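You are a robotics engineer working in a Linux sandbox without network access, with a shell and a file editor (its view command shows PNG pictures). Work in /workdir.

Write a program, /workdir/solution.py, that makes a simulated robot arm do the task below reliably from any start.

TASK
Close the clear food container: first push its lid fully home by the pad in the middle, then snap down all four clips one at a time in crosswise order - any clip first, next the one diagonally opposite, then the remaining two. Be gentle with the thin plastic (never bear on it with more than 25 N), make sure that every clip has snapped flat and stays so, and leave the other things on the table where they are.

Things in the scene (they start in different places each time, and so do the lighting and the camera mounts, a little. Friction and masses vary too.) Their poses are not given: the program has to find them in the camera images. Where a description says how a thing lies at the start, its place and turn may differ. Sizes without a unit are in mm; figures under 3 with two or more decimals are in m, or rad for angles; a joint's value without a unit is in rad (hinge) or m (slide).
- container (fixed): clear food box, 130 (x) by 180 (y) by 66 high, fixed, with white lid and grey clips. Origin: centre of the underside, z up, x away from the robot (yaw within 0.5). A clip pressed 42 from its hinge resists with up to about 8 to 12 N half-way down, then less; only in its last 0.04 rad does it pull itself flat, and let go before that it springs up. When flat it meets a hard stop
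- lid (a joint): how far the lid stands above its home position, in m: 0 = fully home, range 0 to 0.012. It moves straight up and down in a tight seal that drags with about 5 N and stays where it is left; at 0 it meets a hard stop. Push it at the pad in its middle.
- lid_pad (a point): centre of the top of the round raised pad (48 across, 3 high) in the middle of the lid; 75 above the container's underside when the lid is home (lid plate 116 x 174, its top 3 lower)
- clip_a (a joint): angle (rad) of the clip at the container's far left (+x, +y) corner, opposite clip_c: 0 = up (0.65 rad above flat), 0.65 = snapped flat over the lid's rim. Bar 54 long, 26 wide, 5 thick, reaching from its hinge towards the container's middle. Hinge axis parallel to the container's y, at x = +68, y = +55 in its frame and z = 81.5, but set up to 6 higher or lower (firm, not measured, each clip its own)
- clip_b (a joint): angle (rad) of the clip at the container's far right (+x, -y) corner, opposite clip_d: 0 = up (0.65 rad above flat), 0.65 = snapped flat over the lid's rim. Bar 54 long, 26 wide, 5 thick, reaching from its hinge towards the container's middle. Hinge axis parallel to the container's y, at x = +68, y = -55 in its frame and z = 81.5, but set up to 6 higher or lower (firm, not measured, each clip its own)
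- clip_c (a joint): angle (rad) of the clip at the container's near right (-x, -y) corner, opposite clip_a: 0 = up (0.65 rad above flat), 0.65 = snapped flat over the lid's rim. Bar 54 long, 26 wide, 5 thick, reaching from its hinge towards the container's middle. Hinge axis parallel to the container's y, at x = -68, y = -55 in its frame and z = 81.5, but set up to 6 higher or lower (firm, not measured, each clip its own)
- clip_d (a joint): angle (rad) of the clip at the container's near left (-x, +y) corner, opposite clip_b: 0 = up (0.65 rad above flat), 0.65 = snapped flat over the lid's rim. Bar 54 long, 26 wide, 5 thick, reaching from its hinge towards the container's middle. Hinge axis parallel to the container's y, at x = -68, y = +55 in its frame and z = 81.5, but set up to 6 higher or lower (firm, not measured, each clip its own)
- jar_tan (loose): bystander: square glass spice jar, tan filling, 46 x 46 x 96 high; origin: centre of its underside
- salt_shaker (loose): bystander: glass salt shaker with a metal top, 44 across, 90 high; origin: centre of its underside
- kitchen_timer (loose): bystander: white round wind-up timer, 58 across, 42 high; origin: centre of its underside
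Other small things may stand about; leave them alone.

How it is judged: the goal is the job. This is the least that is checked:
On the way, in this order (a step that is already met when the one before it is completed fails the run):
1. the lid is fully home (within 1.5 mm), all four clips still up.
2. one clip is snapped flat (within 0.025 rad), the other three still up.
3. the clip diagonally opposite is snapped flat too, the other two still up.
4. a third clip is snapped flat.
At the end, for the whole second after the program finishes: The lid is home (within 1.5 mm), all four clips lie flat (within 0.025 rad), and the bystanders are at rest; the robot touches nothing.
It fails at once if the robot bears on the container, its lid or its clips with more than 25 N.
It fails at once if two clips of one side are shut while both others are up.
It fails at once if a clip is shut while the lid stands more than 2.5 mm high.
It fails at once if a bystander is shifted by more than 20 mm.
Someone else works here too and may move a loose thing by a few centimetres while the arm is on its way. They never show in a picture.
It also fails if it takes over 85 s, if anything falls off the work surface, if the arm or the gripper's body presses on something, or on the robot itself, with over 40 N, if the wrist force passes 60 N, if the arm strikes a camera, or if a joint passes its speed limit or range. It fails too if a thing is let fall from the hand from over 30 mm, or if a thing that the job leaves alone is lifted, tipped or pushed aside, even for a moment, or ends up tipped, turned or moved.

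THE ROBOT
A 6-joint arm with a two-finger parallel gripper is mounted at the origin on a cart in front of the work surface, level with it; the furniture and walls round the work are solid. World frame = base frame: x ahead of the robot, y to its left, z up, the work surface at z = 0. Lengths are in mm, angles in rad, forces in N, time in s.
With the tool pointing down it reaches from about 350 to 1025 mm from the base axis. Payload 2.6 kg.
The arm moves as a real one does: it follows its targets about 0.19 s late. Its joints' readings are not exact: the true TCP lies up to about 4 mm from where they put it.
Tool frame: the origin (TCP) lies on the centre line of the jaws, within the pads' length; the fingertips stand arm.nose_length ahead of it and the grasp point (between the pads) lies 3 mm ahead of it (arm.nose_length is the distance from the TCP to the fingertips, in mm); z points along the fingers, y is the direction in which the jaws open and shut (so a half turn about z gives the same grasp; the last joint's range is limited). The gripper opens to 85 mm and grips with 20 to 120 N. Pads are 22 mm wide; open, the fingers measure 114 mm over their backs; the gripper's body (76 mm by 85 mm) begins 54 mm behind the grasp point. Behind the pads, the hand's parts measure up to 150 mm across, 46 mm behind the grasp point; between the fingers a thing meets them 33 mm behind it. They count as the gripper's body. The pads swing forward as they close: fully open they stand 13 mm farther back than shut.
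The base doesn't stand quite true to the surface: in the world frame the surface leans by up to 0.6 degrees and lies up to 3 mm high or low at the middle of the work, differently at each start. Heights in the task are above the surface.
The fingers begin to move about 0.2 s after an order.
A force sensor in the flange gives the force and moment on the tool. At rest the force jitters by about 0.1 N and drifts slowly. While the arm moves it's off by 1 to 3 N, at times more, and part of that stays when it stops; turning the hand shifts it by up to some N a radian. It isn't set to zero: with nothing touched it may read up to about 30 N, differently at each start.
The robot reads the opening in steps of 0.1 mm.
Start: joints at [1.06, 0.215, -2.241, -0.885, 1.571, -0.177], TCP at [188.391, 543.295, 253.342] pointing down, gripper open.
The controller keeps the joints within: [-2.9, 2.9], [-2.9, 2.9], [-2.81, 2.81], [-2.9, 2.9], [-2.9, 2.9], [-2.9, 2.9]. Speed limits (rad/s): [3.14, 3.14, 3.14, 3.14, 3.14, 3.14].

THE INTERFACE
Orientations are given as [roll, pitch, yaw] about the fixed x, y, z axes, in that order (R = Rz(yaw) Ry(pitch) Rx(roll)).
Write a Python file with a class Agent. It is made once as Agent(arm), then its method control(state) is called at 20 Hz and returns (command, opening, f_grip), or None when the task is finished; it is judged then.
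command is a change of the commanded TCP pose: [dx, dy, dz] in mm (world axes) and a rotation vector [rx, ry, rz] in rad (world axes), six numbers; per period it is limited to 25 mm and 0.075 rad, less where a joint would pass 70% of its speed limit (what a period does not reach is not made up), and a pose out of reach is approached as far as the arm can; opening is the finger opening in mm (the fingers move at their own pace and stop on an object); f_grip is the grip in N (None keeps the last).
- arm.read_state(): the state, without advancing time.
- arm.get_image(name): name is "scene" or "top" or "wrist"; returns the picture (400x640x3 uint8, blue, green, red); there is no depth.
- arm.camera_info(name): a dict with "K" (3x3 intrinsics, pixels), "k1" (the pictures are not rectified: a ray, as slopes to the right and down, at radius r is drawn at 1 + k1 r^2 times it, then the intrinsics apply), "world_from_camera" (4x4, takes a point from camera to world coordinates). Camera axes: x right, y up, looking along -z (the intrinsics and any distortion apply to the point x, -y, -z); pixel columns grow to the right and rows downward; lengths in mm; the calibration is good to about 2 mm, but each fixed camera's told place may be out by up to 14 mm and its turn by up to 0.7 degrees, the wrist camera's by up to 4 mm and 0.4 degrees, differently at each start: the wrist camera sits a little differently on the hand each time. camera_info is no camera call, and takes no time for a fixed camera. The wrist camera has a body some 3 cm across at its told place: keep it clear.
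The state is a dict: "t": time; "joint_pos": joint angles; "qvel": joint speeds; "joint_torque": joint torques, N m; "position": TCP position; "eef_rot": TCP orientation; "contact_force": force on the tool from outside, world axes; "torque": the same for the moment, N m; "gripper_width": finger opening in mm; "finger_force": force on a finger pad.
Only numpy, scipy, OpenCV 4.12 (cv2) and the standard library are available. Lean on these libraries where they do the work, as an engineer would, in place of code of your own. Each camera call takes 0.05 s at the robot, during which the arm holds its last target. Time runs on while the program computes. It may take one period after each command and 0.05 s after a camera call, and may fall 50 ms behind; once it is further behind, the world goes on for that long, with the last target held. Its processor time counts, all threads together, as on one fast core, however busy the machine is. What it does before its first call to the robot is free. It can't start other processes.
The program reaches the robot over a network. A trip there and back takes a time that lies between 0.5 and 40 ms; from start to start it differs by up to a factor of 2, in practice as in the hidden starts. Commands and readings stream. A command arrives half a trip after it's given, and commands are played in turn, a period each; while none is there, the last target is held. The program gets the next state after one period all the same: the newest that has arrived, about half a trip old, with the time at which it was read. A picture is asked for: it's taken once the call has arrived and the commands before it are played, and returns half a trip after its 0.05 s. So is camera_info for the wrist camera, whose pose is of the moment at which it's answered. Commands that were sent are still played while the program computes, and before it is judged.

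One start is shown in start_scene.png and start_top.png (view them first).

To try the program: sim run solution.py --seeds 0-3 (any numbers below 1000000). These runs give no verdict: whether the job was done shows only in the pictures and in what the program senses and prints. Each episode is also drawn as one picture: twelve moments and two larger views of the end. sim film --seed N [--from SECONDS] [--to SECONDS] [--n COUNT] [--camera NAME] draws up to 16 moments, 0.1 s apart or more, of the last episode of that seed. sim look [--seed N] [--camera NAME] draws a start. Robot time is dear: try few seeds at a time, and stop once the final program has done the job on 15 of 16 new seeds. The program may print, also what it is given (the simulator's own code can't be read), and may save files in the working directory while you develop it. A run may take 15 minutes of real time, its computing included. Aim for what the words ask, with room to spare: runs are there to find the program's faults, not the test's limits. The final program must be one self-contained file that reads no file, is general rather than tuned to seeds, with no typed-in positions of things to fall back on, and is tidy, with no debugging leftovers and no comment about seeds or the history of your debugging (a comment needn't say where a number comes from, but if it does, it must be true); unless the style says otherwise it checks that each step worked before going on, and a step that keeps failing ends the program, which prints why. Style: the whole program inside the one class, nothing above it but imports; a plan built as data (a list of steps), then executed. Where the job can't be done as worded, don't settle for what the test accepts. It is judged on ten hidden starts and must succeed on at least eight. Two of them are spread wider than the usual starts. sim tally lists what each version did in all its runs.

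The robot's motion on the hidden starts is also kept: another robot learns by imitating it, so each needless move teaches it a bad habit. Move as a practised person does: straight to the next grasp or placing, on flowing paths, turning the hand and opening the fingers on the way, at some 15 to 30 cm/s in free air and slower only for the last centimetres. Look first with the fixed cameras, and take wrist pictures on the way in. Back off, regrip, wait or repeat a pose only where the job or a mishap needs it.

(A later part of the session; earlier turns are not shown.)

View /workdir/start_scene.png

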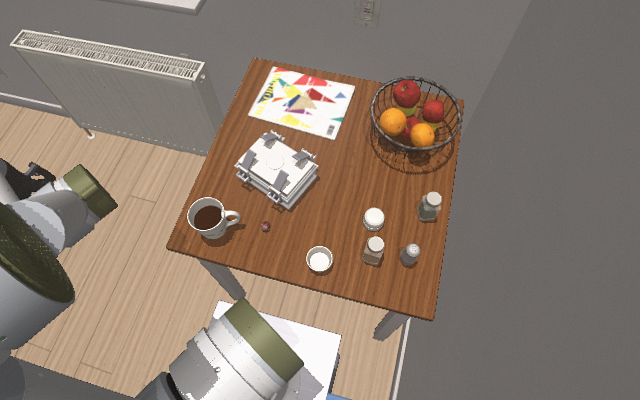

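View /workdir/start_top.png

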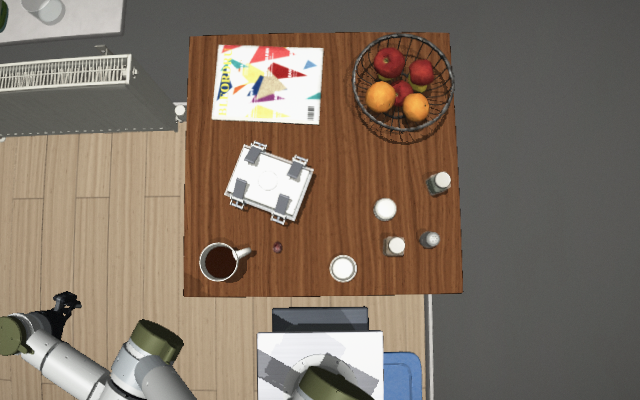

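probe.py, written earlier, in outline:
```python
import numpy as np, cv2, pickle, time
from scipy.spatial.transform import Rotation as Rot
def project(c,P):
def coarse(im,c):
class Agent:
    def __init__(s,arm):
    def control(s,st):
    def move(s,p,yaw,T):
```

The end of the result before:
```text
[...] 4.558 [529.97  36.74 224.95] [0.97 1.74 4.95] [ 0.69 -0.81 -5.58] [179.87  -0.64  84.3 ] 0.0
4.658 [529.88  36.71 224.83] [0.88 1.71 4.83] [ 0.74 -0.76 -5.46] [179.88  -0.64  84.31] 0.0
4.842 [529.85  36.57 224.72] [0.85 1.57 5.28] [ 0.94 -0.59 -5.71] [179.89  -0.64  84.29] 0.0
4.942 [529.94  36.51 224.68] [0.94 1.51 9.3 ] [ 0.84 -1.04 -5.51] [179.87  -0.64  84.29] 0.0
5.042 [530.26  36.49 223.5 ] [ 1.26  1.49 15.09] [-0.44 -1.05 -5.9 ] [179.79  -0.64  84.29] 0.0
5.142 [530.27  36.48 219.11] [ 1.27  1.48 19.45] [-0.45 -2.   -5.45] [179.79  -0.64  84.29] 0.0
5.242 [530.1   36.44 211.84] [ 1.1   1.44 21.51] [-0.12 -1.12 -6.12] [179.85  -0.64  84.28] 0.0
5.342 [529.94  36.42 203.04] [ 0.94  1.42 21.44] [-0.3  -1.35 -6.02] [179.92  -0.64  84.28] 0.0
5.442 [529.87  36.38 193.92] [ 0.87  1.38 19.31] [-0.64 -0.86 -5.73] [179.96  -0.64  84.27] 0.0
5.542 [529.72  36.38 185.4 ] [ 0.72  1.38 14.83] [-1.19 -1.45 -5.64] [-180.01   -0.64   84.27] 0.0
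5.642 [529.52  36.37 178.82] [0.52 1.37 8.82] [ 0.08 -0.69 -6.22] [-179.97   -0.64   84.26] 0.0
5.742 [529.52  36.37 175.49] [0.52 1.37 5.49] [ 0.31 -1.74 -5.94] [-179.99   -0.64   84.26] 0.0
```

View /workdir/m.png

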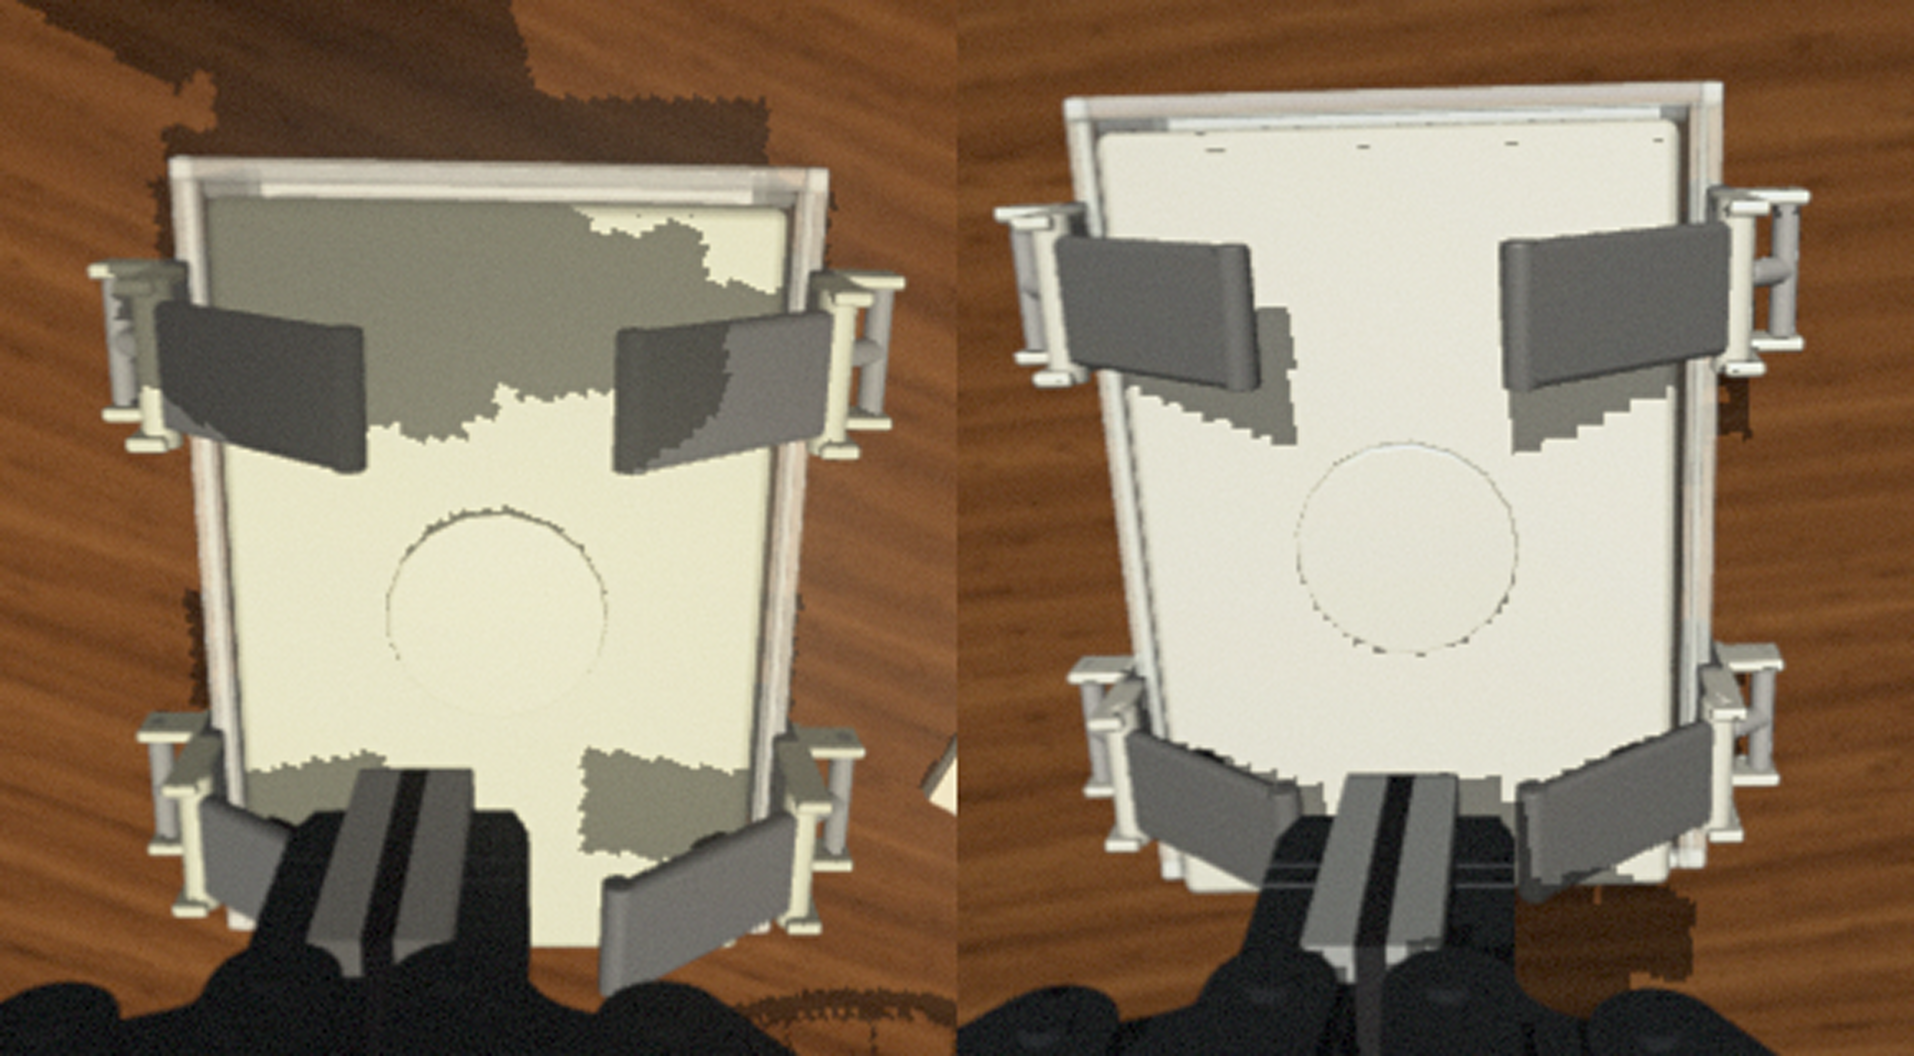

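```bash
cd /workdir; cat > off.py <<'E'
import cv2,numpy as np,glob,pickle
from probe import project
Ds=[pickle.load(open(f,'rb')) for f in sorted(glob.glob('d/p_*'))]
rows=[]
for D in Ds:
  _,x,y,yaw=D['b'];row=[]
  for im,c,st in D['w']:
    U,V=np.meshgrid(np.arange(-110,110,1/2.5),np.arange(130,-110,-1/2.5))
    P=np.stack([x+U*np.cos(yaw)-V*np.sin(yaw),y+U*np.sin(yaw)+V*np.cos(yaw),U*0+66],-1)
    r=cv2.remap(im,project(c,P).astype('f4'),None,cv2.INTER_LINEAR);row.append(r)
    f=r.astype('f4');w=(f[...,2]-f[...,0])/(f[...,2]+f[...,0]+8)
    h=w[290:330].mean(0);v=w[:,230:320].mean(1);i=np.where(h<.3)[0];j=np.where(v<.3)[0]
    print(U[0,i[0]].round(1),U[0,i[-1]].round(1),(U[0,i[-1]]-U[0,i[0]]).round(1),V[j[0],0].round(1),V[j[-1],0].round(1))
  rows.append(np.hstack(row))
cv2.imwrite('m.png',np.vstack(rows))
E
python3 off.py
```

View /workdir/m.png

```text
-65.2 76.8 142.0 87.6 -109.6
-65.2 68.8 134.0 130.0 -109.6
-64.4 68.8 133.2 130.0 -109.6
-75.6 58.8 134.4 97.6 -109.6
-74.8 58.8 133.6 130.0 -109.6
-74.4 58.4 132.8 130.0 -109.6
-73.2 63.6 136.8 99.2 -109.6
-72.4 63.6 136.0 130.0 -109.6
-71.6 64.0 135.6 130.0 -109.6
```

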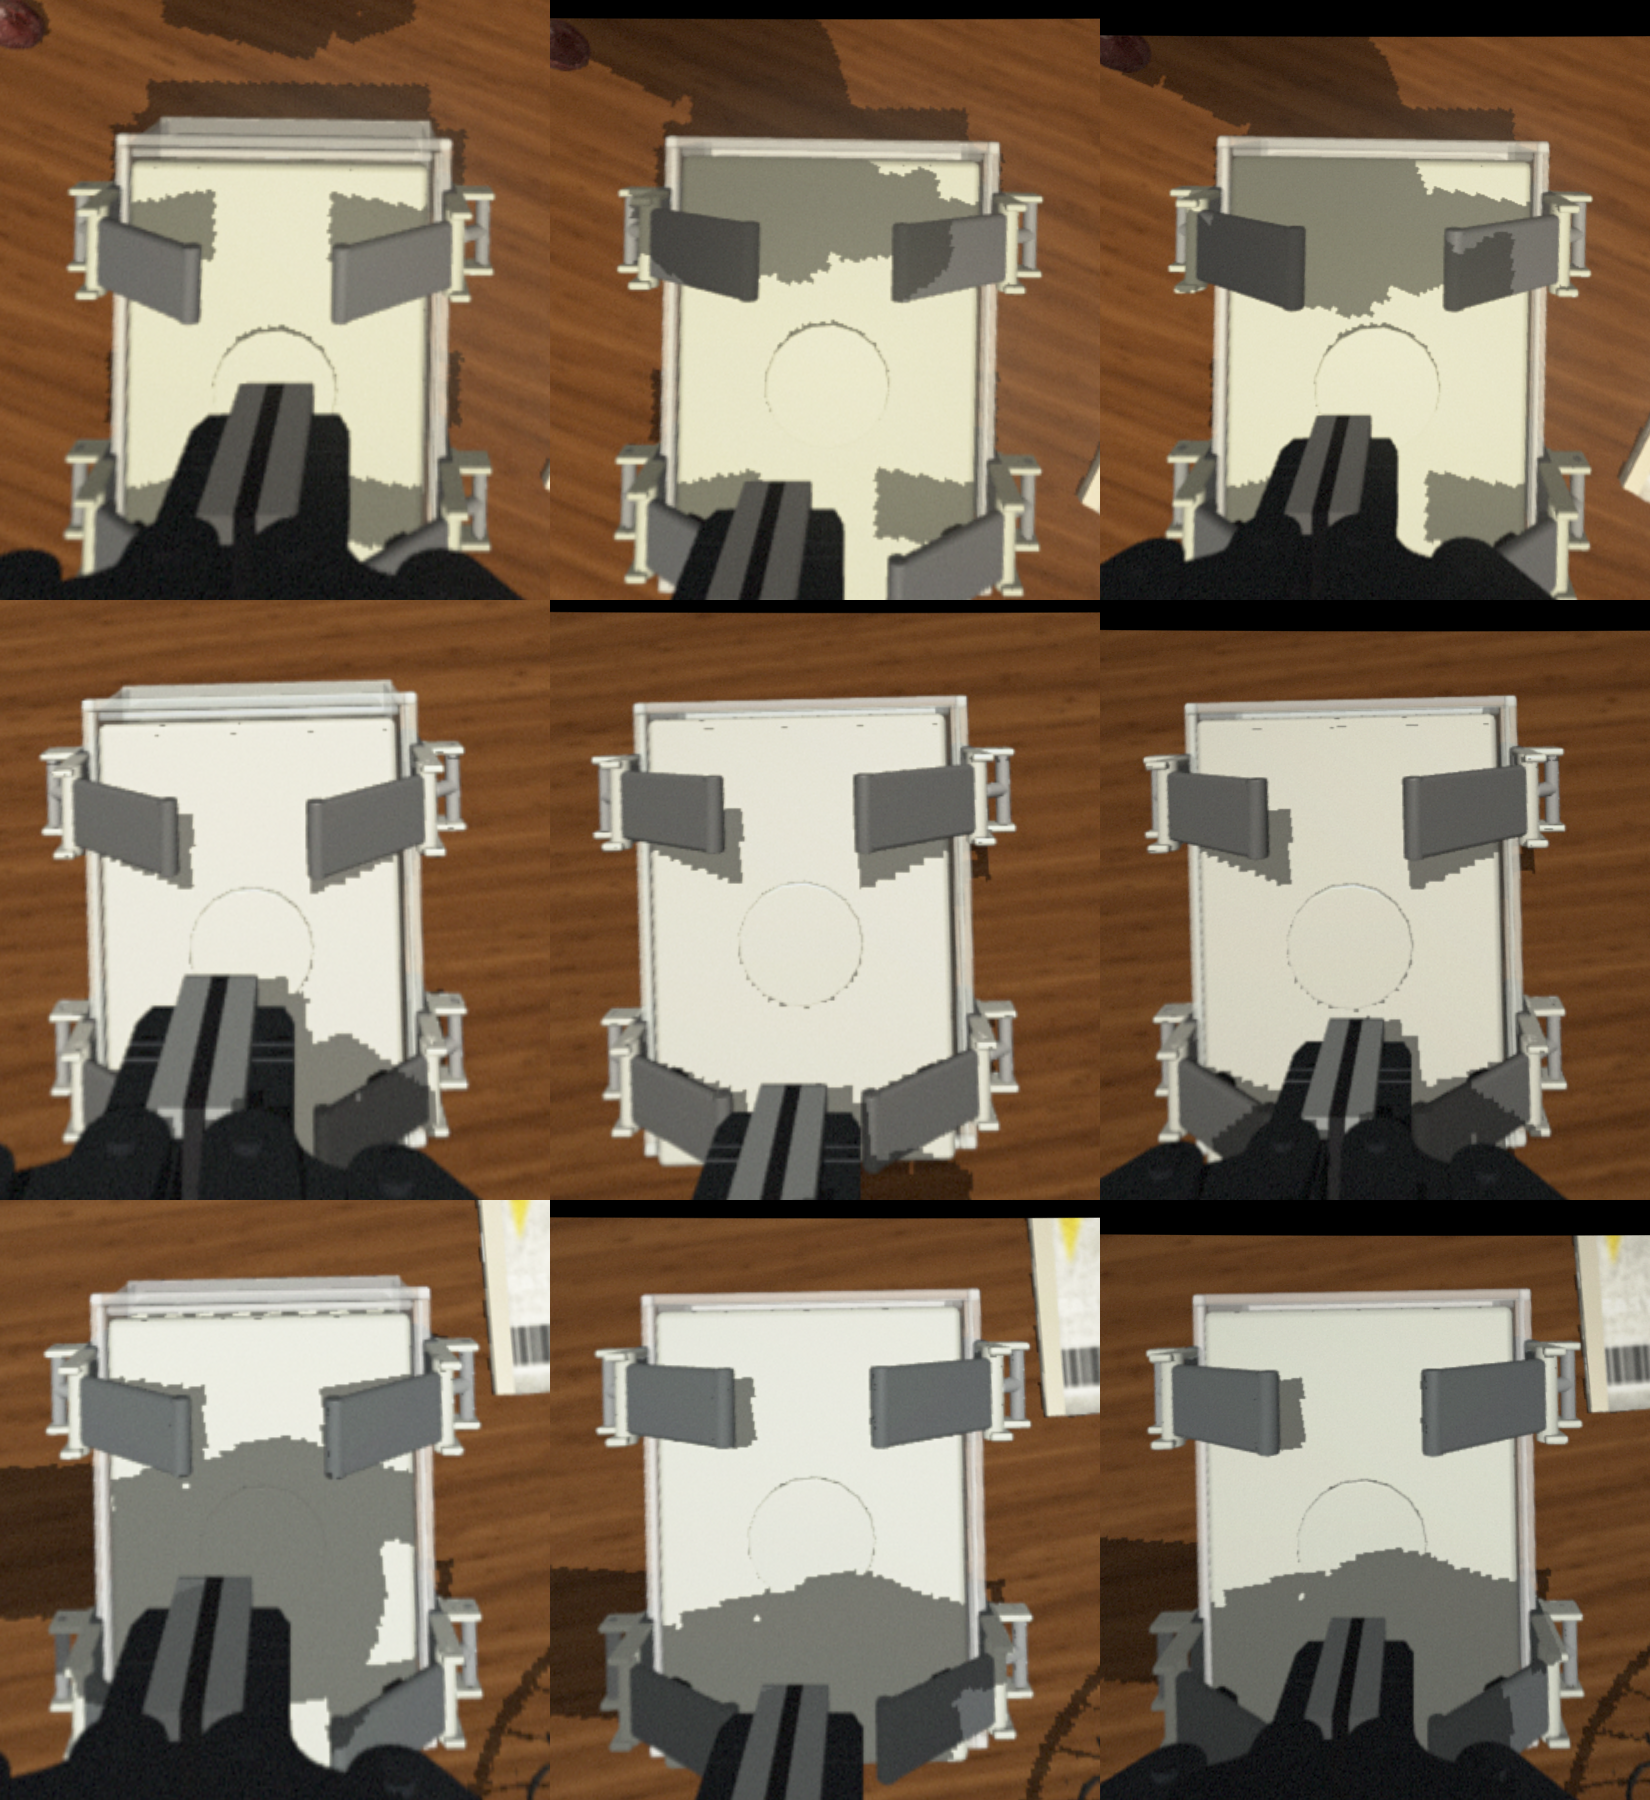

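```bash
cd /workdir; cat > core.py <<'E'
import cv2
import numpy as np
from scipy.optimize import least_squares
from scipy.spatial.transform import Rotation


class Agent:
    DT = 0.05
    START = (188.391, 543.295, 253.342)
    START_YAW = 1.237
    RIM = (66.0, 91.0, 66.0)

    def __init__(self, arm):
        self.arm = arm
        self.target = np.array([*self.START[:2], self.START[2] - arm.nose_length, self.START_YAW])
        self.velocity = np.zeros(4)
        self.state = None
        self.routine = self.execute()
        self.log=[];self.D={}

    def control(self, state):
        self.state = state
        self.log.append((state,self.target.copy()))
        return next(self.routine, None)

    @staticmethod
    def project(camera, points):
        pose, K = camera["world_from_camera"], camera["K"]
        local = (points - pose[:3, 3]) @ pose[:3, :3]
        slope = local[..., :2] * [1, -1] / -local[..., 2:]
        slope *= 1 + camera["k1"] * (slope ** 2).sum(-1, keepdims=True)
        return slope * [K[0, 0], K[1, 1]] + K[:2, 2]

    @staticmethod
    def place(box, x, y, z):
        c, s = np.cos(box[3]), np.sin(box[3])
        return np.stack(np.broadcast_arrays(box[0] + c * x - s * y, box[1] + s * x + c * y, box[2] + z), -1)

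    def sample(self, image, camera, points):
        pixels = self.project(camera, points).astype(np.float32)
        return cv2.remap(image, pixels, None, cv2.INTER_LINEAR, borderMode=cv2.BORDER_REPLICATE)

    def find_box(self, image, camera):
        cell, half = 4.0, 30
        xs, ys = np.arange(200, 960, cell), np.arange(-440, 440, cell)
        plane = self.place(np.zeros(4), xs[:, None], ys, 88.0)
        view = self.sample(image, camera, plane).min(axis=2).astype(np.float32)
        span = np.arange(-half, half + 1) * cell
        best = (-1.0, None)
        for yaw in np.arange(-0.9, 0.91, 0.05):
            u, v, _ = np.abs(self.place([0, 0, 0, -yaw], span[:, None], span, 0.0)).transpose(2, 0, 1)
            model = ((u < self.RIM[0]) & (v < self.RIM[1])).astype(np.float32)
            model[(u > 25) & (u < 68) & (np.abs(v - 55) < 13)] = 0.3
            _, score, _, (col, row) = cv2.minMaxLoc(cv2.matchTemplate(view, model, cv2.TM_CCOEFF_NORMED))
            if score > best[0]:
                best = (score, np.array([xs[row + half], ys[col + half], 0.0, yaw]))
        return best

    def fit_rim(self, image, camera, box):
        hx, hy, hz = self.RIM
        def plastic(points):
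            bgr = self.sample(image, camera, points).astype(np.float32)
            brown = (bgr[..., 2] - bgr[..., 0]) / (bgr[..., 2] + bgr[..., 0] + 8)
            return np.clip((0.38 - brown) / 0.2, 0, 1)
        cell, reach = 2.0, 44
        us, vs = np.arange(-90 - reach, 91 + reach, cell), np.arange(-20 - reach, 111 + reach, cell)
        n = int(reach / cell)
        model = ((np.abs(us[n:-n, None]) < hx) & (vs[n:-n] < hy)).astype(np.float32)
        match = cv2.matchTemplate(plastic(self.place(box, us[:, None], vs, hz)), model, cv2.TM_CCOEFF_NORMED)
        col, row = cv2.minMaxLoc(match)[3]
        box = np.r_[self.place(box, (row - n) * cell, (col - n) * cell, 0.0), box[3]]
        along = np.r_[np.arange(-26, 27, 4.0), np.arange(78, 89, 2.0)]
        edge = np.array([(s * hx, v, s, 0) for s in (-1, 1) for v in along] + [(u, hy, 0, 1) for u in np.arange(-60, 61, 6.0)])
        steps = np.arange(-7, 7.1, 0.5)
        scan = edge[:, None, :2] + steps[:, None] * edge[:, None, 2:]
        profile = plastic(self.place(box, scan[..., 0], scan[..., 1], hz))
        seen = (profile[:, :3].mean(1) > 0.7) & (profile[:, -3:].mean(1) < 0.3)
        offset = steps[0] + 0.5 * (profile.sum(1) - 0.5)
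        hits = edge[:, :2] + offset[:, None] * edge[:, 2:]
        eye = camera["world_from_camera"][:3, 3]
        rays = self.place(box, hits[seen, 0], hits[seen, 1], hz) - eye
        edge = edge[seen]
        def misfit(b):
            d = eye + rays * (b[2] + hz - eye[2]) / rays[:, 2:] - b[:3]
            local = self.place([0, 0, 0, -b[3]], d[:, 0], d[:, 1], 0.0)[:, :2]
            return np.r_[((local - edge[:, :2]) * edge[:, 2:]).sum(1), b[2] / 8]
        fit = least_squares(misfit, box, loss="cauchy", f_scale=0.7, x_scale=[1, 1, 3, 0.02])
        good = np.abs(fit.fun[:-1]) < 1.5
        return fit.x, good.sum(), np.std(fit.fun)

    def step(self, pose):
        delta = pose - self.target
        self.target, self.velocity = np.array(pose, float), delta / self.DT
        return np.r_[delta[:3], 0, 0, delta[3]], 0.0, 60.0

    def glide(self, pose, T, v1=np.zeros(4)):
        n = max(1, round(T / self.DT)); T = n * self.DT
        p0, v0 = self.target, self.velocity
        for u in np.arange(1, n + 1) / n:
            yield self.step(p0 + (pose - p0) * u * u * (3 - 2 * u) + T * u * (1 - u) * ((1 - u) * v0 - u * v1))
E
cat > off.py <<'E'
import cv2,numpy as np,glob,pickle,time,types
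from core import Agent
np.set_printoptions(precision=3,suppress=True)
a=Agent(types.SimpleNamespace(nose_length=22))
for f in sorted(glob.glob('d/p_*')):
  D=pickle.load(open(f,'rb'));t=time.process_time();s,b=a.find_box(*D['top']);print(s,b,time.process_time()-t)
  for im,c,st in D['w']:
    t=time.process_time();print(a.fit_rim(im,c,b),time.process_time()-t)
E
python3 off.py
cp core.py probe2.py; cat >> probe2.py <<'E'

    def execute(s):
        import pickle
        a=s.arm
        sc,b=s.find_box(a.get_image('top'),a.camera_info('top'))
        P=lambda x,y,z:np.r_[s.place(b,x,y,z),b[3]+np.pi/2]
        yield from s.glide(P(0,0,200),2.6)
        yield from s.glide(s.target,.6)
        b,n,e=s.fit_rim(a.get_image('wrist'),a.camera_info('wrist'),b);print(b,n,e);s.D['b']=b
        yield from s.glide(P(0,0,97),1.)
        yield from s.glide(s.target,.6)
        def press(path,v,lim):
            f0=s.state['contact_force'].copy();z=s.target[2]-b[2]
            while s.state['contact_force'][2]-f0[2]<lim and z>60:
                z-=v*.05;yield s.step(path(z))
            yield from s.glide(s.target,.05)
            for i in range(10): yield s.step(s.target)
        yield from press(lambda z:P(0,0,z),6,11)
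        yield from s.glide(P(0,0,135),1.)
        def arc(z):
            h=np.clip(z-84,0,27);return P(68+7-np.sqrt(47**2-h*h),55,z)
        yield from s.glide(arc(130),1.)
        yield from s.glide(s.target,.6)
        yield from press(arc,8,15)
        s.D['im']=a.get_image('wrist')
        for i in range(30): yield s.step(s.target+[0,0,.5,0])
        yield from s.glide(P(0,0,200),1.)
        s.D['log']=s.log;pickle.dump(s.D,open('d/c_%d.pkl'%b[0],'wb'))
E
sim run probe2.py --seeds 1; cat > show.py <<'E'
import pickle,sys,numpy as np
from core import Agent
np.set_printoptions(precision=1,suppress=True,linewidth=150)
D=pickle.load(open(sys.argv[1],'rb'));b=D['b']
L=lambda p:Agent.place([0,0,0,-b[3]],p[0]-b[0],p[1]-b[1],p[2]-b[2])
for st,t in D['log'][int(sys.argv[2]):int(sys.argv[3]):int(sys.argv[4])]:
    f=st['contact_force'];print('%.2f'%st['t'],L(t),L(st['position']-[0,0,22]),Agent.place([0,0,0,-b[3]],*f),st['gripper_width'])
E
python3 show.py d/c_*.pkl 90 500 2
```

```text
seed 1: ran (21.72 s)
  peaks (forces smoothed over 0.04 s; joint_speed as a share of its limit): {'wrist_N': 30.32, 'joint_speed': 0.37}
  printed:
    [5.33204847e+02 3.49167204e+01 6.27801100e+00 3.89866922e-01] 55 0.4786660342884513
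seed 1 drawn, picture: /workdir/pics/film_5_1.png
1 run
4.64 [ 0.1 -0.1 95.9] [ 0.6 -0.2 96.6] [ 1.1 -2.7 -1.2] 0.0
4.74 [ 0.  -0.1 96.4] [ 0.5 -0.2 96.4] [ 1.2 -2.7 -1.5] 0.0
4.84 [ 0.  -0.  96.8] [ 0.4 -0.2 96.4] [ 1.2 -2.5 -1.3] 0.0
4.94 [ 0.  0. 97.] [ 0.2 -0.1 96.3] [ 1.4 -2.6 -1.2] 0.0
5.04 [ 0.   0.  96.4] [ 0.1 -0.1 96.2] [ 0.9 -2.5 -1. ] 0.0
5.14 [ 0.   0.  95.8] [ 0.1 -0.1 96.2] [ 1.1 -2.8 -1. ] 0.0
5.24 [ 0.   0.  95.2] [ 0.  -0.  96.2] [ 0.9 -2.3 -1.1] 0.0
5.34 [ 0.   0.  94.6] [-0.1  0.  96.1] [ 1.2 -2.4 -1.2] 0.0
5.44 [ 0.  0. 94.] [ 0.3 -0.1 96.1] [ 1.3 -2.8 -0.7] 0.0
5.54 [ 0.   0.  93.4] [ 0.2 -0.1 95.2] [ 1.7 -2.6 -1. ] 0.0
5.64 [ 0.   0.  92.8] [ 0.2 -0.1 94.3] [ 1.1 -2.5 -1.6] 0.0
5.74 [ 0.   0.  92.2] [ 0.2 -0.1 93.6] [ 0.7 -2.2 -1.2] 0.0
5.84 [ 0.   0.  91.6] [-0.   0.  92.8] [ 1.1 -2.8 -1.3] 0.0
5.94 [ 0.  0. 91.] [-0.1  0.  92.1] [ 0.7 -2.2 -1.3] 0.0
6.04 [ 0.   0.  90.4] [-0.1  0.  91.5] [ 0.8 -2.6 -1.2] 0.0
6.14 [ 0.   0.  89.8] [-0.1  0.  90.9] [ 0.8 -2.2 -1.4] 0.0
6.24 [ 0.   0.  89.2] [-0.   0.  90.3] [ 0.7 -2.2 -1.2] 0.0
6.34 [ 0.   0.  88.6] [ 0.   0.  89.8] [ 0.3 -1.8 -1.7] 0.0
6.44 [ 0.  0. 88.] [ 0.  -0.  89.2] [ 0.9 -2.1 -1.5] 0.0
6.54 [ 0.   0.  87.4] [ 0.1 -0.1 88.6] [ 1.  -2.2 -1.5] 0.0
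6.64 [ 0.   0.  86.8] [ 0.1 -0.1 88. ] [ 1.2 -2.4 -1.3] 0.0
6.74 [ 0.   0.  86.2] [ 0.1 -0.1 87.4] [ 1.  -2.6 -1.1] 0.0
6.84 [ 0.   0.  85.6] [-0.1  0.1 86.7] [ 1.1 -1.9 -2. ] 0.0
6.94 [ 0.  0. 85.] [-0.1  0.  86.1] [ 1.7 -2.2 -1.4] 0.0
7.04 [ 0.   0.  84.4] [-0.1  0.1 85.5] [ 1.7 -2.5 -1.5] 0.0
7.14 [ 0.   0.  83.8] [-0.1  0.  84.9] [ 1.2 -2.6 -1.3] 0.0
7.24 [ 0.   0.  83.2] [-0.1  0.  84.3] [ 1.  -2.8 -1.7] 0.0
7.34 [ 0.   0.  82.6] [-0.   0.  83.7] [ 0.8 -2.3 -1.3] 0.0
7.44 [ 0.  0. 82.] [-0.1  0.  83.1] [ 0.5 -2.5 -1.1] 0.0
7.54 [ 0.   0.  81.4] [-0.1  0.  82.5] [ 0.5 -2.4 -1.3] 0.0
7.64 [ 0.   0.  80.8] [-0.1 -0.  81.9] [ 0.8 -2.7 -1.3] 0.0
7.74 [ 0.   0.  80.2] [-0.   0.  81.3] [ 1.2 -2.9 -0.7] 0.0
7.84 [ 0.   0.  79.6] [-0.  -0.  80.7] [ 1.1 -2.2 -1. ] 0.0
7.94 [ 0.  0. 79.] [-0.  -0.  80.2] [ 1.3 -3.  -1. ] 0.0
8.04 [ 0.   0.  78.4] [ 0.  -0.  79.6] [ 0.9 -3.  -1.1] 0.0
8.14 [ 0.   0.  77.8] [ 0.   0.  78.9] [ 1.4 -2.6 -0.8] 0.0
8.24 [ 0.   0.  77.2] [ 0.  -0.  78.4] [ 1.1 -2.3 -1.2] 0.0
8.34 [ 0.   0.  76.6] [-0.  -0.  77.7] [ 1.3 -3.1 -1.2] 0.0
8.44 [ 0.  0. 76.] [ 0.  -0.  77.2] [ 0.8 -2.3 -1.4] 0.0
8.54 [ 0.   0.  75.4] [-0.  -0.  76.5] [ 0.9 -2.2 -1.4] 0.0
8.64 [ 0.   0.  74.8] [-0.   0.  75.9] [ 0.7 -2.3 -1.1] 0.0
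8.74 [ 0.   0.  74.2] [-0.   0.  75.3] [ 0.9 -2.6 -1.4] 0.0
8.84 [ 0.   0.  73.6] [-0.   0.  74.7] [ 0.9 -2.6 -1. ] 0.0
8.94 [ 0.  0. 73.] [-0.  -0.  74.1] [ 0.5 -2.4 -1.3] 0.0
9.04 [ 0.   0.  72.4] [-0.   0.  73.5] [ 1.  -2.6 -1.7] 0.0
9.14 [ 0.   0.  71.8] [-0.1  0.  72.9] [ 1.1 -2.6 -1.1] 0.0
9.24 [ 0.   0.  71.2] [-0.1  0.  72.3] [ 1.1 -2.4 -1. ] 0.0
9.34 [ 0.   0.  70.6] [ 0.  0. 72.] [-1.9 -1.3  2.9] 0.0
9.44 [ 0.  0. 70.] [-0.  -0.  71.4] [-1.3 -1.6  2.7] 0.0
9.54 [ 0.   0.  69.4] [-0.   0.  70.7] [-0.5 -1.5  2.6] 0.0
9.64 [ 0.   0.  68.8] [-0.   0.  70.1] [-0.3 -2.   2.8] 0.0
9.74 [ 0.   0.  68.2] [-0.1  0.  69.4] [ 0.2 -2.   3.5] 0.0
9.84 [ 0.   0.  67.6] [-0.1  0.  68.8] [-0.  -2.1  3.1] 0.0
9.94 [ 0.  0. 67.] [-0.1  0.  68.2] [ 0.  -1.9  2.5] 0.0
10.04 [ 0.   0.  66.4] [-0.1  0.  67.6] [ 0.9 -2.2  2.6] 0.0
10.14 [ 0.   0.  65.8] [-0.1 -0.  67. ] [ 0.4 -1.8  5.1] 0.0
10.24 [ 0.   0.  65.2] [ 0.  -0.  66.9] [-4.3  0.7 12.2] 0.0
10.34 [ 0.   0.  65.2] [ 0.1 -0.  66.8] [-8.7  2.9 18.8] -0.0
10.44 [ 0.   0.  65.2] [ 0.2 -0.1 66.7] [-11.6   4.3  23.4] -0.0
10.54 [ 0.   0.  65.2] [ 0.2 -0.1 66.7] [-12.6   4.9  24.1] -0.0
10.64 [ 0.   0.  65.2] [ 0.2 -0.1 66.7] [-12.8   4.9  24.3] -0.0
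10.74 [ 0.   0.  65.2] [ 0.2 -0.1 66.7] [-12.6   5.   24.5] -0.0
10.84 [ 0.   0.  65.7] [ 0.2 -0.1 66.7] [-12.9   5.   24.3] -0.0
10.94 [ 0.   0.  69.4] [ 0.2 -0.1 66.7] [-12.9   5.1  24.6] -0.0
11.04 [ 0.   0.  76.1] [ 0.1 -0.1 66.7] [-11.7   4.2  21.5] -0.0
11.14 [ 0.   0.  84.9] [-0.9  0.2 67.5] [ 1.6 -2.6 -3. ] 0.0
11.24 [ 0.   0.  94.9] [-0.9  0.3 74. ] [ 1.5 -1.7 -2.2] 0.0
11.34 [  0.    0.  105.3] [-0.6  0.2 83.9] [ 1.5 -1.  -2. ] 0.0
11.44 [  0.    0.  115.3] [-0.8  0.2 94.3] [ 0.4 -3.7 -2.7] 0.0
11.54 [  0.    0.  124.1] [ -1.7   0.7 104. ] [ 0.1 -2.5 -1.7] 0.0
11.64 [  0.    0.  130.8] [ -2.4   1.2 113.3] [ 0.6 -3.1 -2. ] 0.0
11.74 [  0.    0.  134.5] [ -2.2   1.1 122. ] [ 1.4 -3.1 -1.7] 0.0
11.84 [  0.3   0.4 135.4] [ -1.4   0.6 128.9] [ 0.5 -3.4 -0.6] 0.0
11.94 [  2.2   3.3 135.8] [ -0.7   0.2 133. ] [ 1.1 -3.1 -1.5] 0.0
12.04 [  5.7   8.6 135.6] [ -0.3   0.1 134.4] [ 1.2 -3.5 -1.9] 0.0
12.14 [ 10.3  15.5 135.1] [  1.8   2.7 134.9] [ 1.1 -2.5 -2.4] 0.0
12.24 [ 15.5  23.4 134.3] [  5.9   8.  136. ] [ 0.7 -2.6 -1.1] 0.0
12.34 [ 21.   31.6 133.3] [ 11.4  15.1 137.7] [ 1.3 -3.9 -1.7] 0.0
12.44 [ 26.2  39.5 132.2] [ 16.7  23.3 136.6] [ 0.8 -3.6 -1.1] 0.0
12.54 [ 30.8  46.4 131.3] [ 21.7  31.8 134.6] [ 0.4 -2.5 -1.2] 0.0
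12.64 [ 34.3  51.7 130.5] [ 26.6  39.7 132.8] [ 1.1 -2.5 -1.1] 0.0
12.74 [ 36.3  54.6 130.1] [ 30.8  46.4 131.5] [ 0.1 -3.1 -0.7] 0.0
12.84 [ 36.8  55.3 129.9] [ 34.   51.3 130.6] [ 1.8 -2.5 -1.5] 0.0
12.94 [ 37.   55.7 129.9] [ 35.7  53.9 130.1] [ 1.6 -2.6 -1.5] 0.0
13.04 [ 37.   55.7 129.9] [ 36.5  55.  130. ] [ 0.8 -2.9 -1.2] 0.0
13.14 [ 36.9  55.5 129.9] [ 36.8  55.3 129.9] [ 0.9 -2.8 -1.3] 0.0
13.24 [ 36.7  55.2 130. ] [ 36.8  55.4 129.9] [ 0.7 -3.2 -1.5] 0.0
13.34 [ 36.5  55.  130. ] [ 36.8  55.4 129.9] [ 0.9 -2.7 -1.4] 0.0
13.44 [ 36.5  55.  129.6] [ 36.8  55.4 129.9] [ 0.6 -3.1 -1.6] 0.0
13.54 [ 36.5  55.  128.8] [ 36.8  55.4 129.9] [ 0.9 -2.9 -1.5] 0.0
13.64 [ 36.5  55.  128. ] [ 36.8  55.4 129.5] [ 1.1 -2.9 -1.7] 0.0
13.74 [ 36.5  55.  127.2] [ 36.3  55.6 128.1] [ 1.4 -2.9 -1.3] 0.0
13.84 [ 36.5  55.  126.4] [ 36.4  55.5 127.3] [ 1.3 -2.6 -2.6] 0.0
13.94 [ 36.5  55.  125.6] [ 37.   55.3 127.1] [ 1.  -2.3 -2.2] 0.0
14.04 [ 36.5  55.  124.8] [ 37.4  55.1 126.6] [ 1.1 -2.7 -1.4] 0.0
14.14 [ 36.5  55.  124. ] [ 37.7  55.  126.1] [ 0.8 -2.3 -1.5] 0.0
14.24 [ 36.5  55.  123.2] [ 37.8  54.9 125.5] [ 1.4 -2.3 -1. ] 0.0
14.34 [ 36.5  55.  122.4] [ 37.2  55.2 124.2] [ 0.6 -2.3 -1.3] 0.0
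14.44 [ 36.5  55.  121.6] [ 37.   55.3 123.3] [ 0.6 -2.2 -2.2] 0.0
14.54 [ 36.5  55.  120.8] [ 36.8  55.3 122.5] [ 1.2 -2.1 -1.5] 0.0
14.64 [ 36.5  55.  120. ] [ 36.8  55.4 121.6] [ 1.2 -2.  -1.2] 0.0
14.74 [ 36.5  55.  119.2] [ 36.7  55.5 120.8] [ 1.  -2.7 -1.1] 0.0
14.84 [ 36.5  55.  118.4] [ 36.7  55.5 120. ] [ 1.3 -2.3 -1.1] 0.0
14.94 [ 36.5  55.  117.6] [ 36.7  55.5 119.2] [ 0.7 -2.1 -1.5] 0.0
15.04 [ 36.5  55.  116.8] [ 36.6  55.4 118.3] [ 1.  -2.7 -1.5] 0.0
15.14 [ 36.5  55.  116. ] [ 36.6  55.2 117.5] [ 0.7 -3.  -1.1] 0.0
15.24 [ 36.5  55.  115.2] [ 36.6  55.1 116.7] [ 1.2 -2.6 -1.8] 0.0
15.34 [ 36.5  55.  114.4] [ 36.5  55.1 115.9] [ 1.1 -2.8 -2.1] 0.0
15.44 [ 36.5  55.  113.6] [ 36.6  55.  115.1] [ 1.2 -2.9 -1. ] 0.0
15.54 [ 36.5  55.  112.8] [ 36.6  55.  114.3] [ 1.  -2.7 -1.7] 0.0
15.64 [ 36.5  55.  112. ] [ 36.6  55.1 113.5] [ 0.5 -2.7 -1.9] 0.0
15.74 [ 36.5  55.  111.2] [ 36.6  55.1 112.7] [ 0.9 -2.  -1.8] 0.0
15.84 [ 36.1  55.  110.4] [ 36.6  55.1 111.9] [ 0.6 -2.6 -1.8] 0.0
15.94 [ 35.6  55.  109.6] [ 36.5  55.1 111.2] [ 1.  -2.6 -1.5] 0.0
16.04 [ 35.1  55.  108.8] [ 36.1  55.2 110.4] [ 0.4 -2.4 -1.7] 0.0
16.14 [ 34.6  55.  108. ] [ 35.6  55.1 109.6] [ 0.6 -2.8 -1.6] 0.0
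16.24 [ 34.1  55.  107.2] [ 35.1  55.1 108.7] [ 0.9 -2.1 -1.2] 0.0
16.34 [ 33.7  55.  106.4] [ 34.6  55.1 107.9] [ 1.  -2.6 -1.4] 0.0
16.44 [ 33.3  55.  105.6] [ 34.2  55.1 107.2] [ 1.1 -2.6 -1.4] 0.0
16.54 [ 32.9  55.  104.8] [ 33.8  55.  106.4] [ 0.2 -2.2 -0. ] 0.0
16.64 [ 32.5  55.  104. ] [ 33.4  55.  105.8] [-0.6 -1.9  2.1] 0.0
16.74 [ 32.1  55.  103.2] [ 32.9  55.  105. ] [-2.7 -1.2  4.6] 0.0
16.84 [ 31.8  55.  102.4] [ 32.4  55.  104.3] [-4.6 -1.1  6.2] 0.0
16.94 [ 31.4  55.  101.6] [ 32.   55.  103.5] [-6.5 -0.7  8.9] 0.0
17.04 [ 31.1  55.  100.8] [ 31.5  55.  102.8] [-8.5 -0.6 10.3] 0.0
17.14 [ 30.8  55.  100. ] [ 31.  55. 102.] [-10.    0.2  11.9] 0.0
17.24 [30.5 55.  99.2] [ 30.6  55.  101.2] [-11.4   0.4  13.1] 0.0
17.34 [30.4 55.  98.8] [ 30.1  55.  100.3] [-13.4   0.1  13.8] 0.0
17.44 [30.4 55.  98.8] [29.6 55.  99.4] [-14.3   0.4  15.6] 0.0
17.54 [30.4 55.  98.8] [29.4 55.  99.1] [-14.8   0.7  16. ] 0.0
17.64 [30.4 55.  98.8] [29.3 55.  99. ] [-14.9   0.6  15.9] 0.0
17.74 [30.4 55.  98.8] [29.3 55.  99. ] [-14.8   0.8  16. ] 0.0
17.84 [30.4 55.  98.8] [29.3 55.  99. ] [-15.    0.9  16. ] 0.0
18.01 [30.4 55.  99.8] [29.3 55.  99. ] [-14.9   0.8  16.1] 0.0
18.11 [ 30.4  55.  100.8] [29.3 55.  99. ] [-14.8   0.8  16.1] 0.0
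18.21 [ 30.4  55.  101.8] [29.3 55.  99. ] [-15.1   0.9  15.8] 0.0
18.31 [ 30.4  55.  102.8] [29.3 55.  98.9] [-14.9   0.5  16. ] 0.0
18.41 [ 30.4  55.  103.8] [29.5 55.  99.6] [-10.2  -0.8  12.7] 0.0
18.51 [ 30.4  55.  104.8] [ 29.8  55.1 100.7] [-5.1 -1.2  8.3] 0.0
18.61 [ 30.4  55.  105.8] [ 30.2  55.2 101.7] [ 1.2 -2.3  3.6] 0.0
18.71 [ 30.4  55.  106.8] [ 30.   55.3 102.5] [ 3.9 -3.9  1.1] -0.0
18.81 [ 30.4  55.  107.8] [ 29.4  55.5 103.5] [ 3.6 -3.2  0.2] -0.0
18.91 [ 30.4  55.  108.8] [ 29.   55.7 104.8] [ 2.5 -3.5 -0.8] -0.0
19.01 [ 30.4  55.  109.8] [ 28.7  55.8 106.1] [ 1.4 -3.1 -1.4] 0.0
19.11 [ 30.4  55.  110.8] [ 28.8  55.7 107.3] [ 0.7 -3.  -2.6] 0.0
19.21 [ 30.4  55.  111.8] [ 29.6  55.4 109.1] [ 0.8 -2.7 -1.9] 0.0
19.31 [ 30.4  55.  112.8] [ 29.9  55.2 110.5] [ 1.6 -3.1 -2.2] 0.0
19.41 [ 30.4  55.  113.8] [ 30.1  55.2 111.6] [ 1.4 -3.  -2.3] 0.0
19.51 [ 29.5  53.5 117. ] [ 30.2  55.1 112.7] [ 1.3 -2.8 -2. ] 0.0
19.61 [ 27.2  49.3 124. ] [ 29.8  54.9 114.1] [ 0.8 -2.2 -2.3] 0.0
19.71 [ 23.8  43.1 133.9] [ 28.7  52.7 118.1] [ 0.4 -2.8 -2.3] 0.0
19.81 [ 19.7  35.6 145.6] [ 27.   48.2 125.8] [ 1.8 -3.7 -2.5] 0.0
19.91 [ 15.2  27.5 158.1] [ 24.1  41.8 136.1] [ 1.8 -1.9 -2. ] 0.0
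20.01 [ 10.7  19.4 170.6] [ 19.9  34.5 147.6] [ 0.8 -2.5 -2.2] 0.0
20.11 [  6.6  11.9 182. ] [ 14.7  27.1 159.3] [ 0.8 -1.6 -2.7] 0.0
20.21 [  3.2   5.7 191.4] [ 10.3  19.2 171.5] [ 1.  -1.4 -1.5] 0.0
20.31 [  0.9   1.5 197.7] [  6.4  12.  182.8] [ 1.1 -2.6 -2.7] 0.0
20.41 [  0.   0. 200.] [  3.1   6.2 191.9] [ 0.6 -2.3 -2.1] 0.0
Traceback (most recent call last):
  File "/workdir/off.py", line 4, in <module>
    a=Agent(types.SimpleNamespace(nose_length=22))
  File "/workdir/core.py", line 18, in __init__
    self.routine = self.execute()
                   ^^^^^^^^^^^^
AttributeError: 'Agent' object has no attribute 'execute'
```

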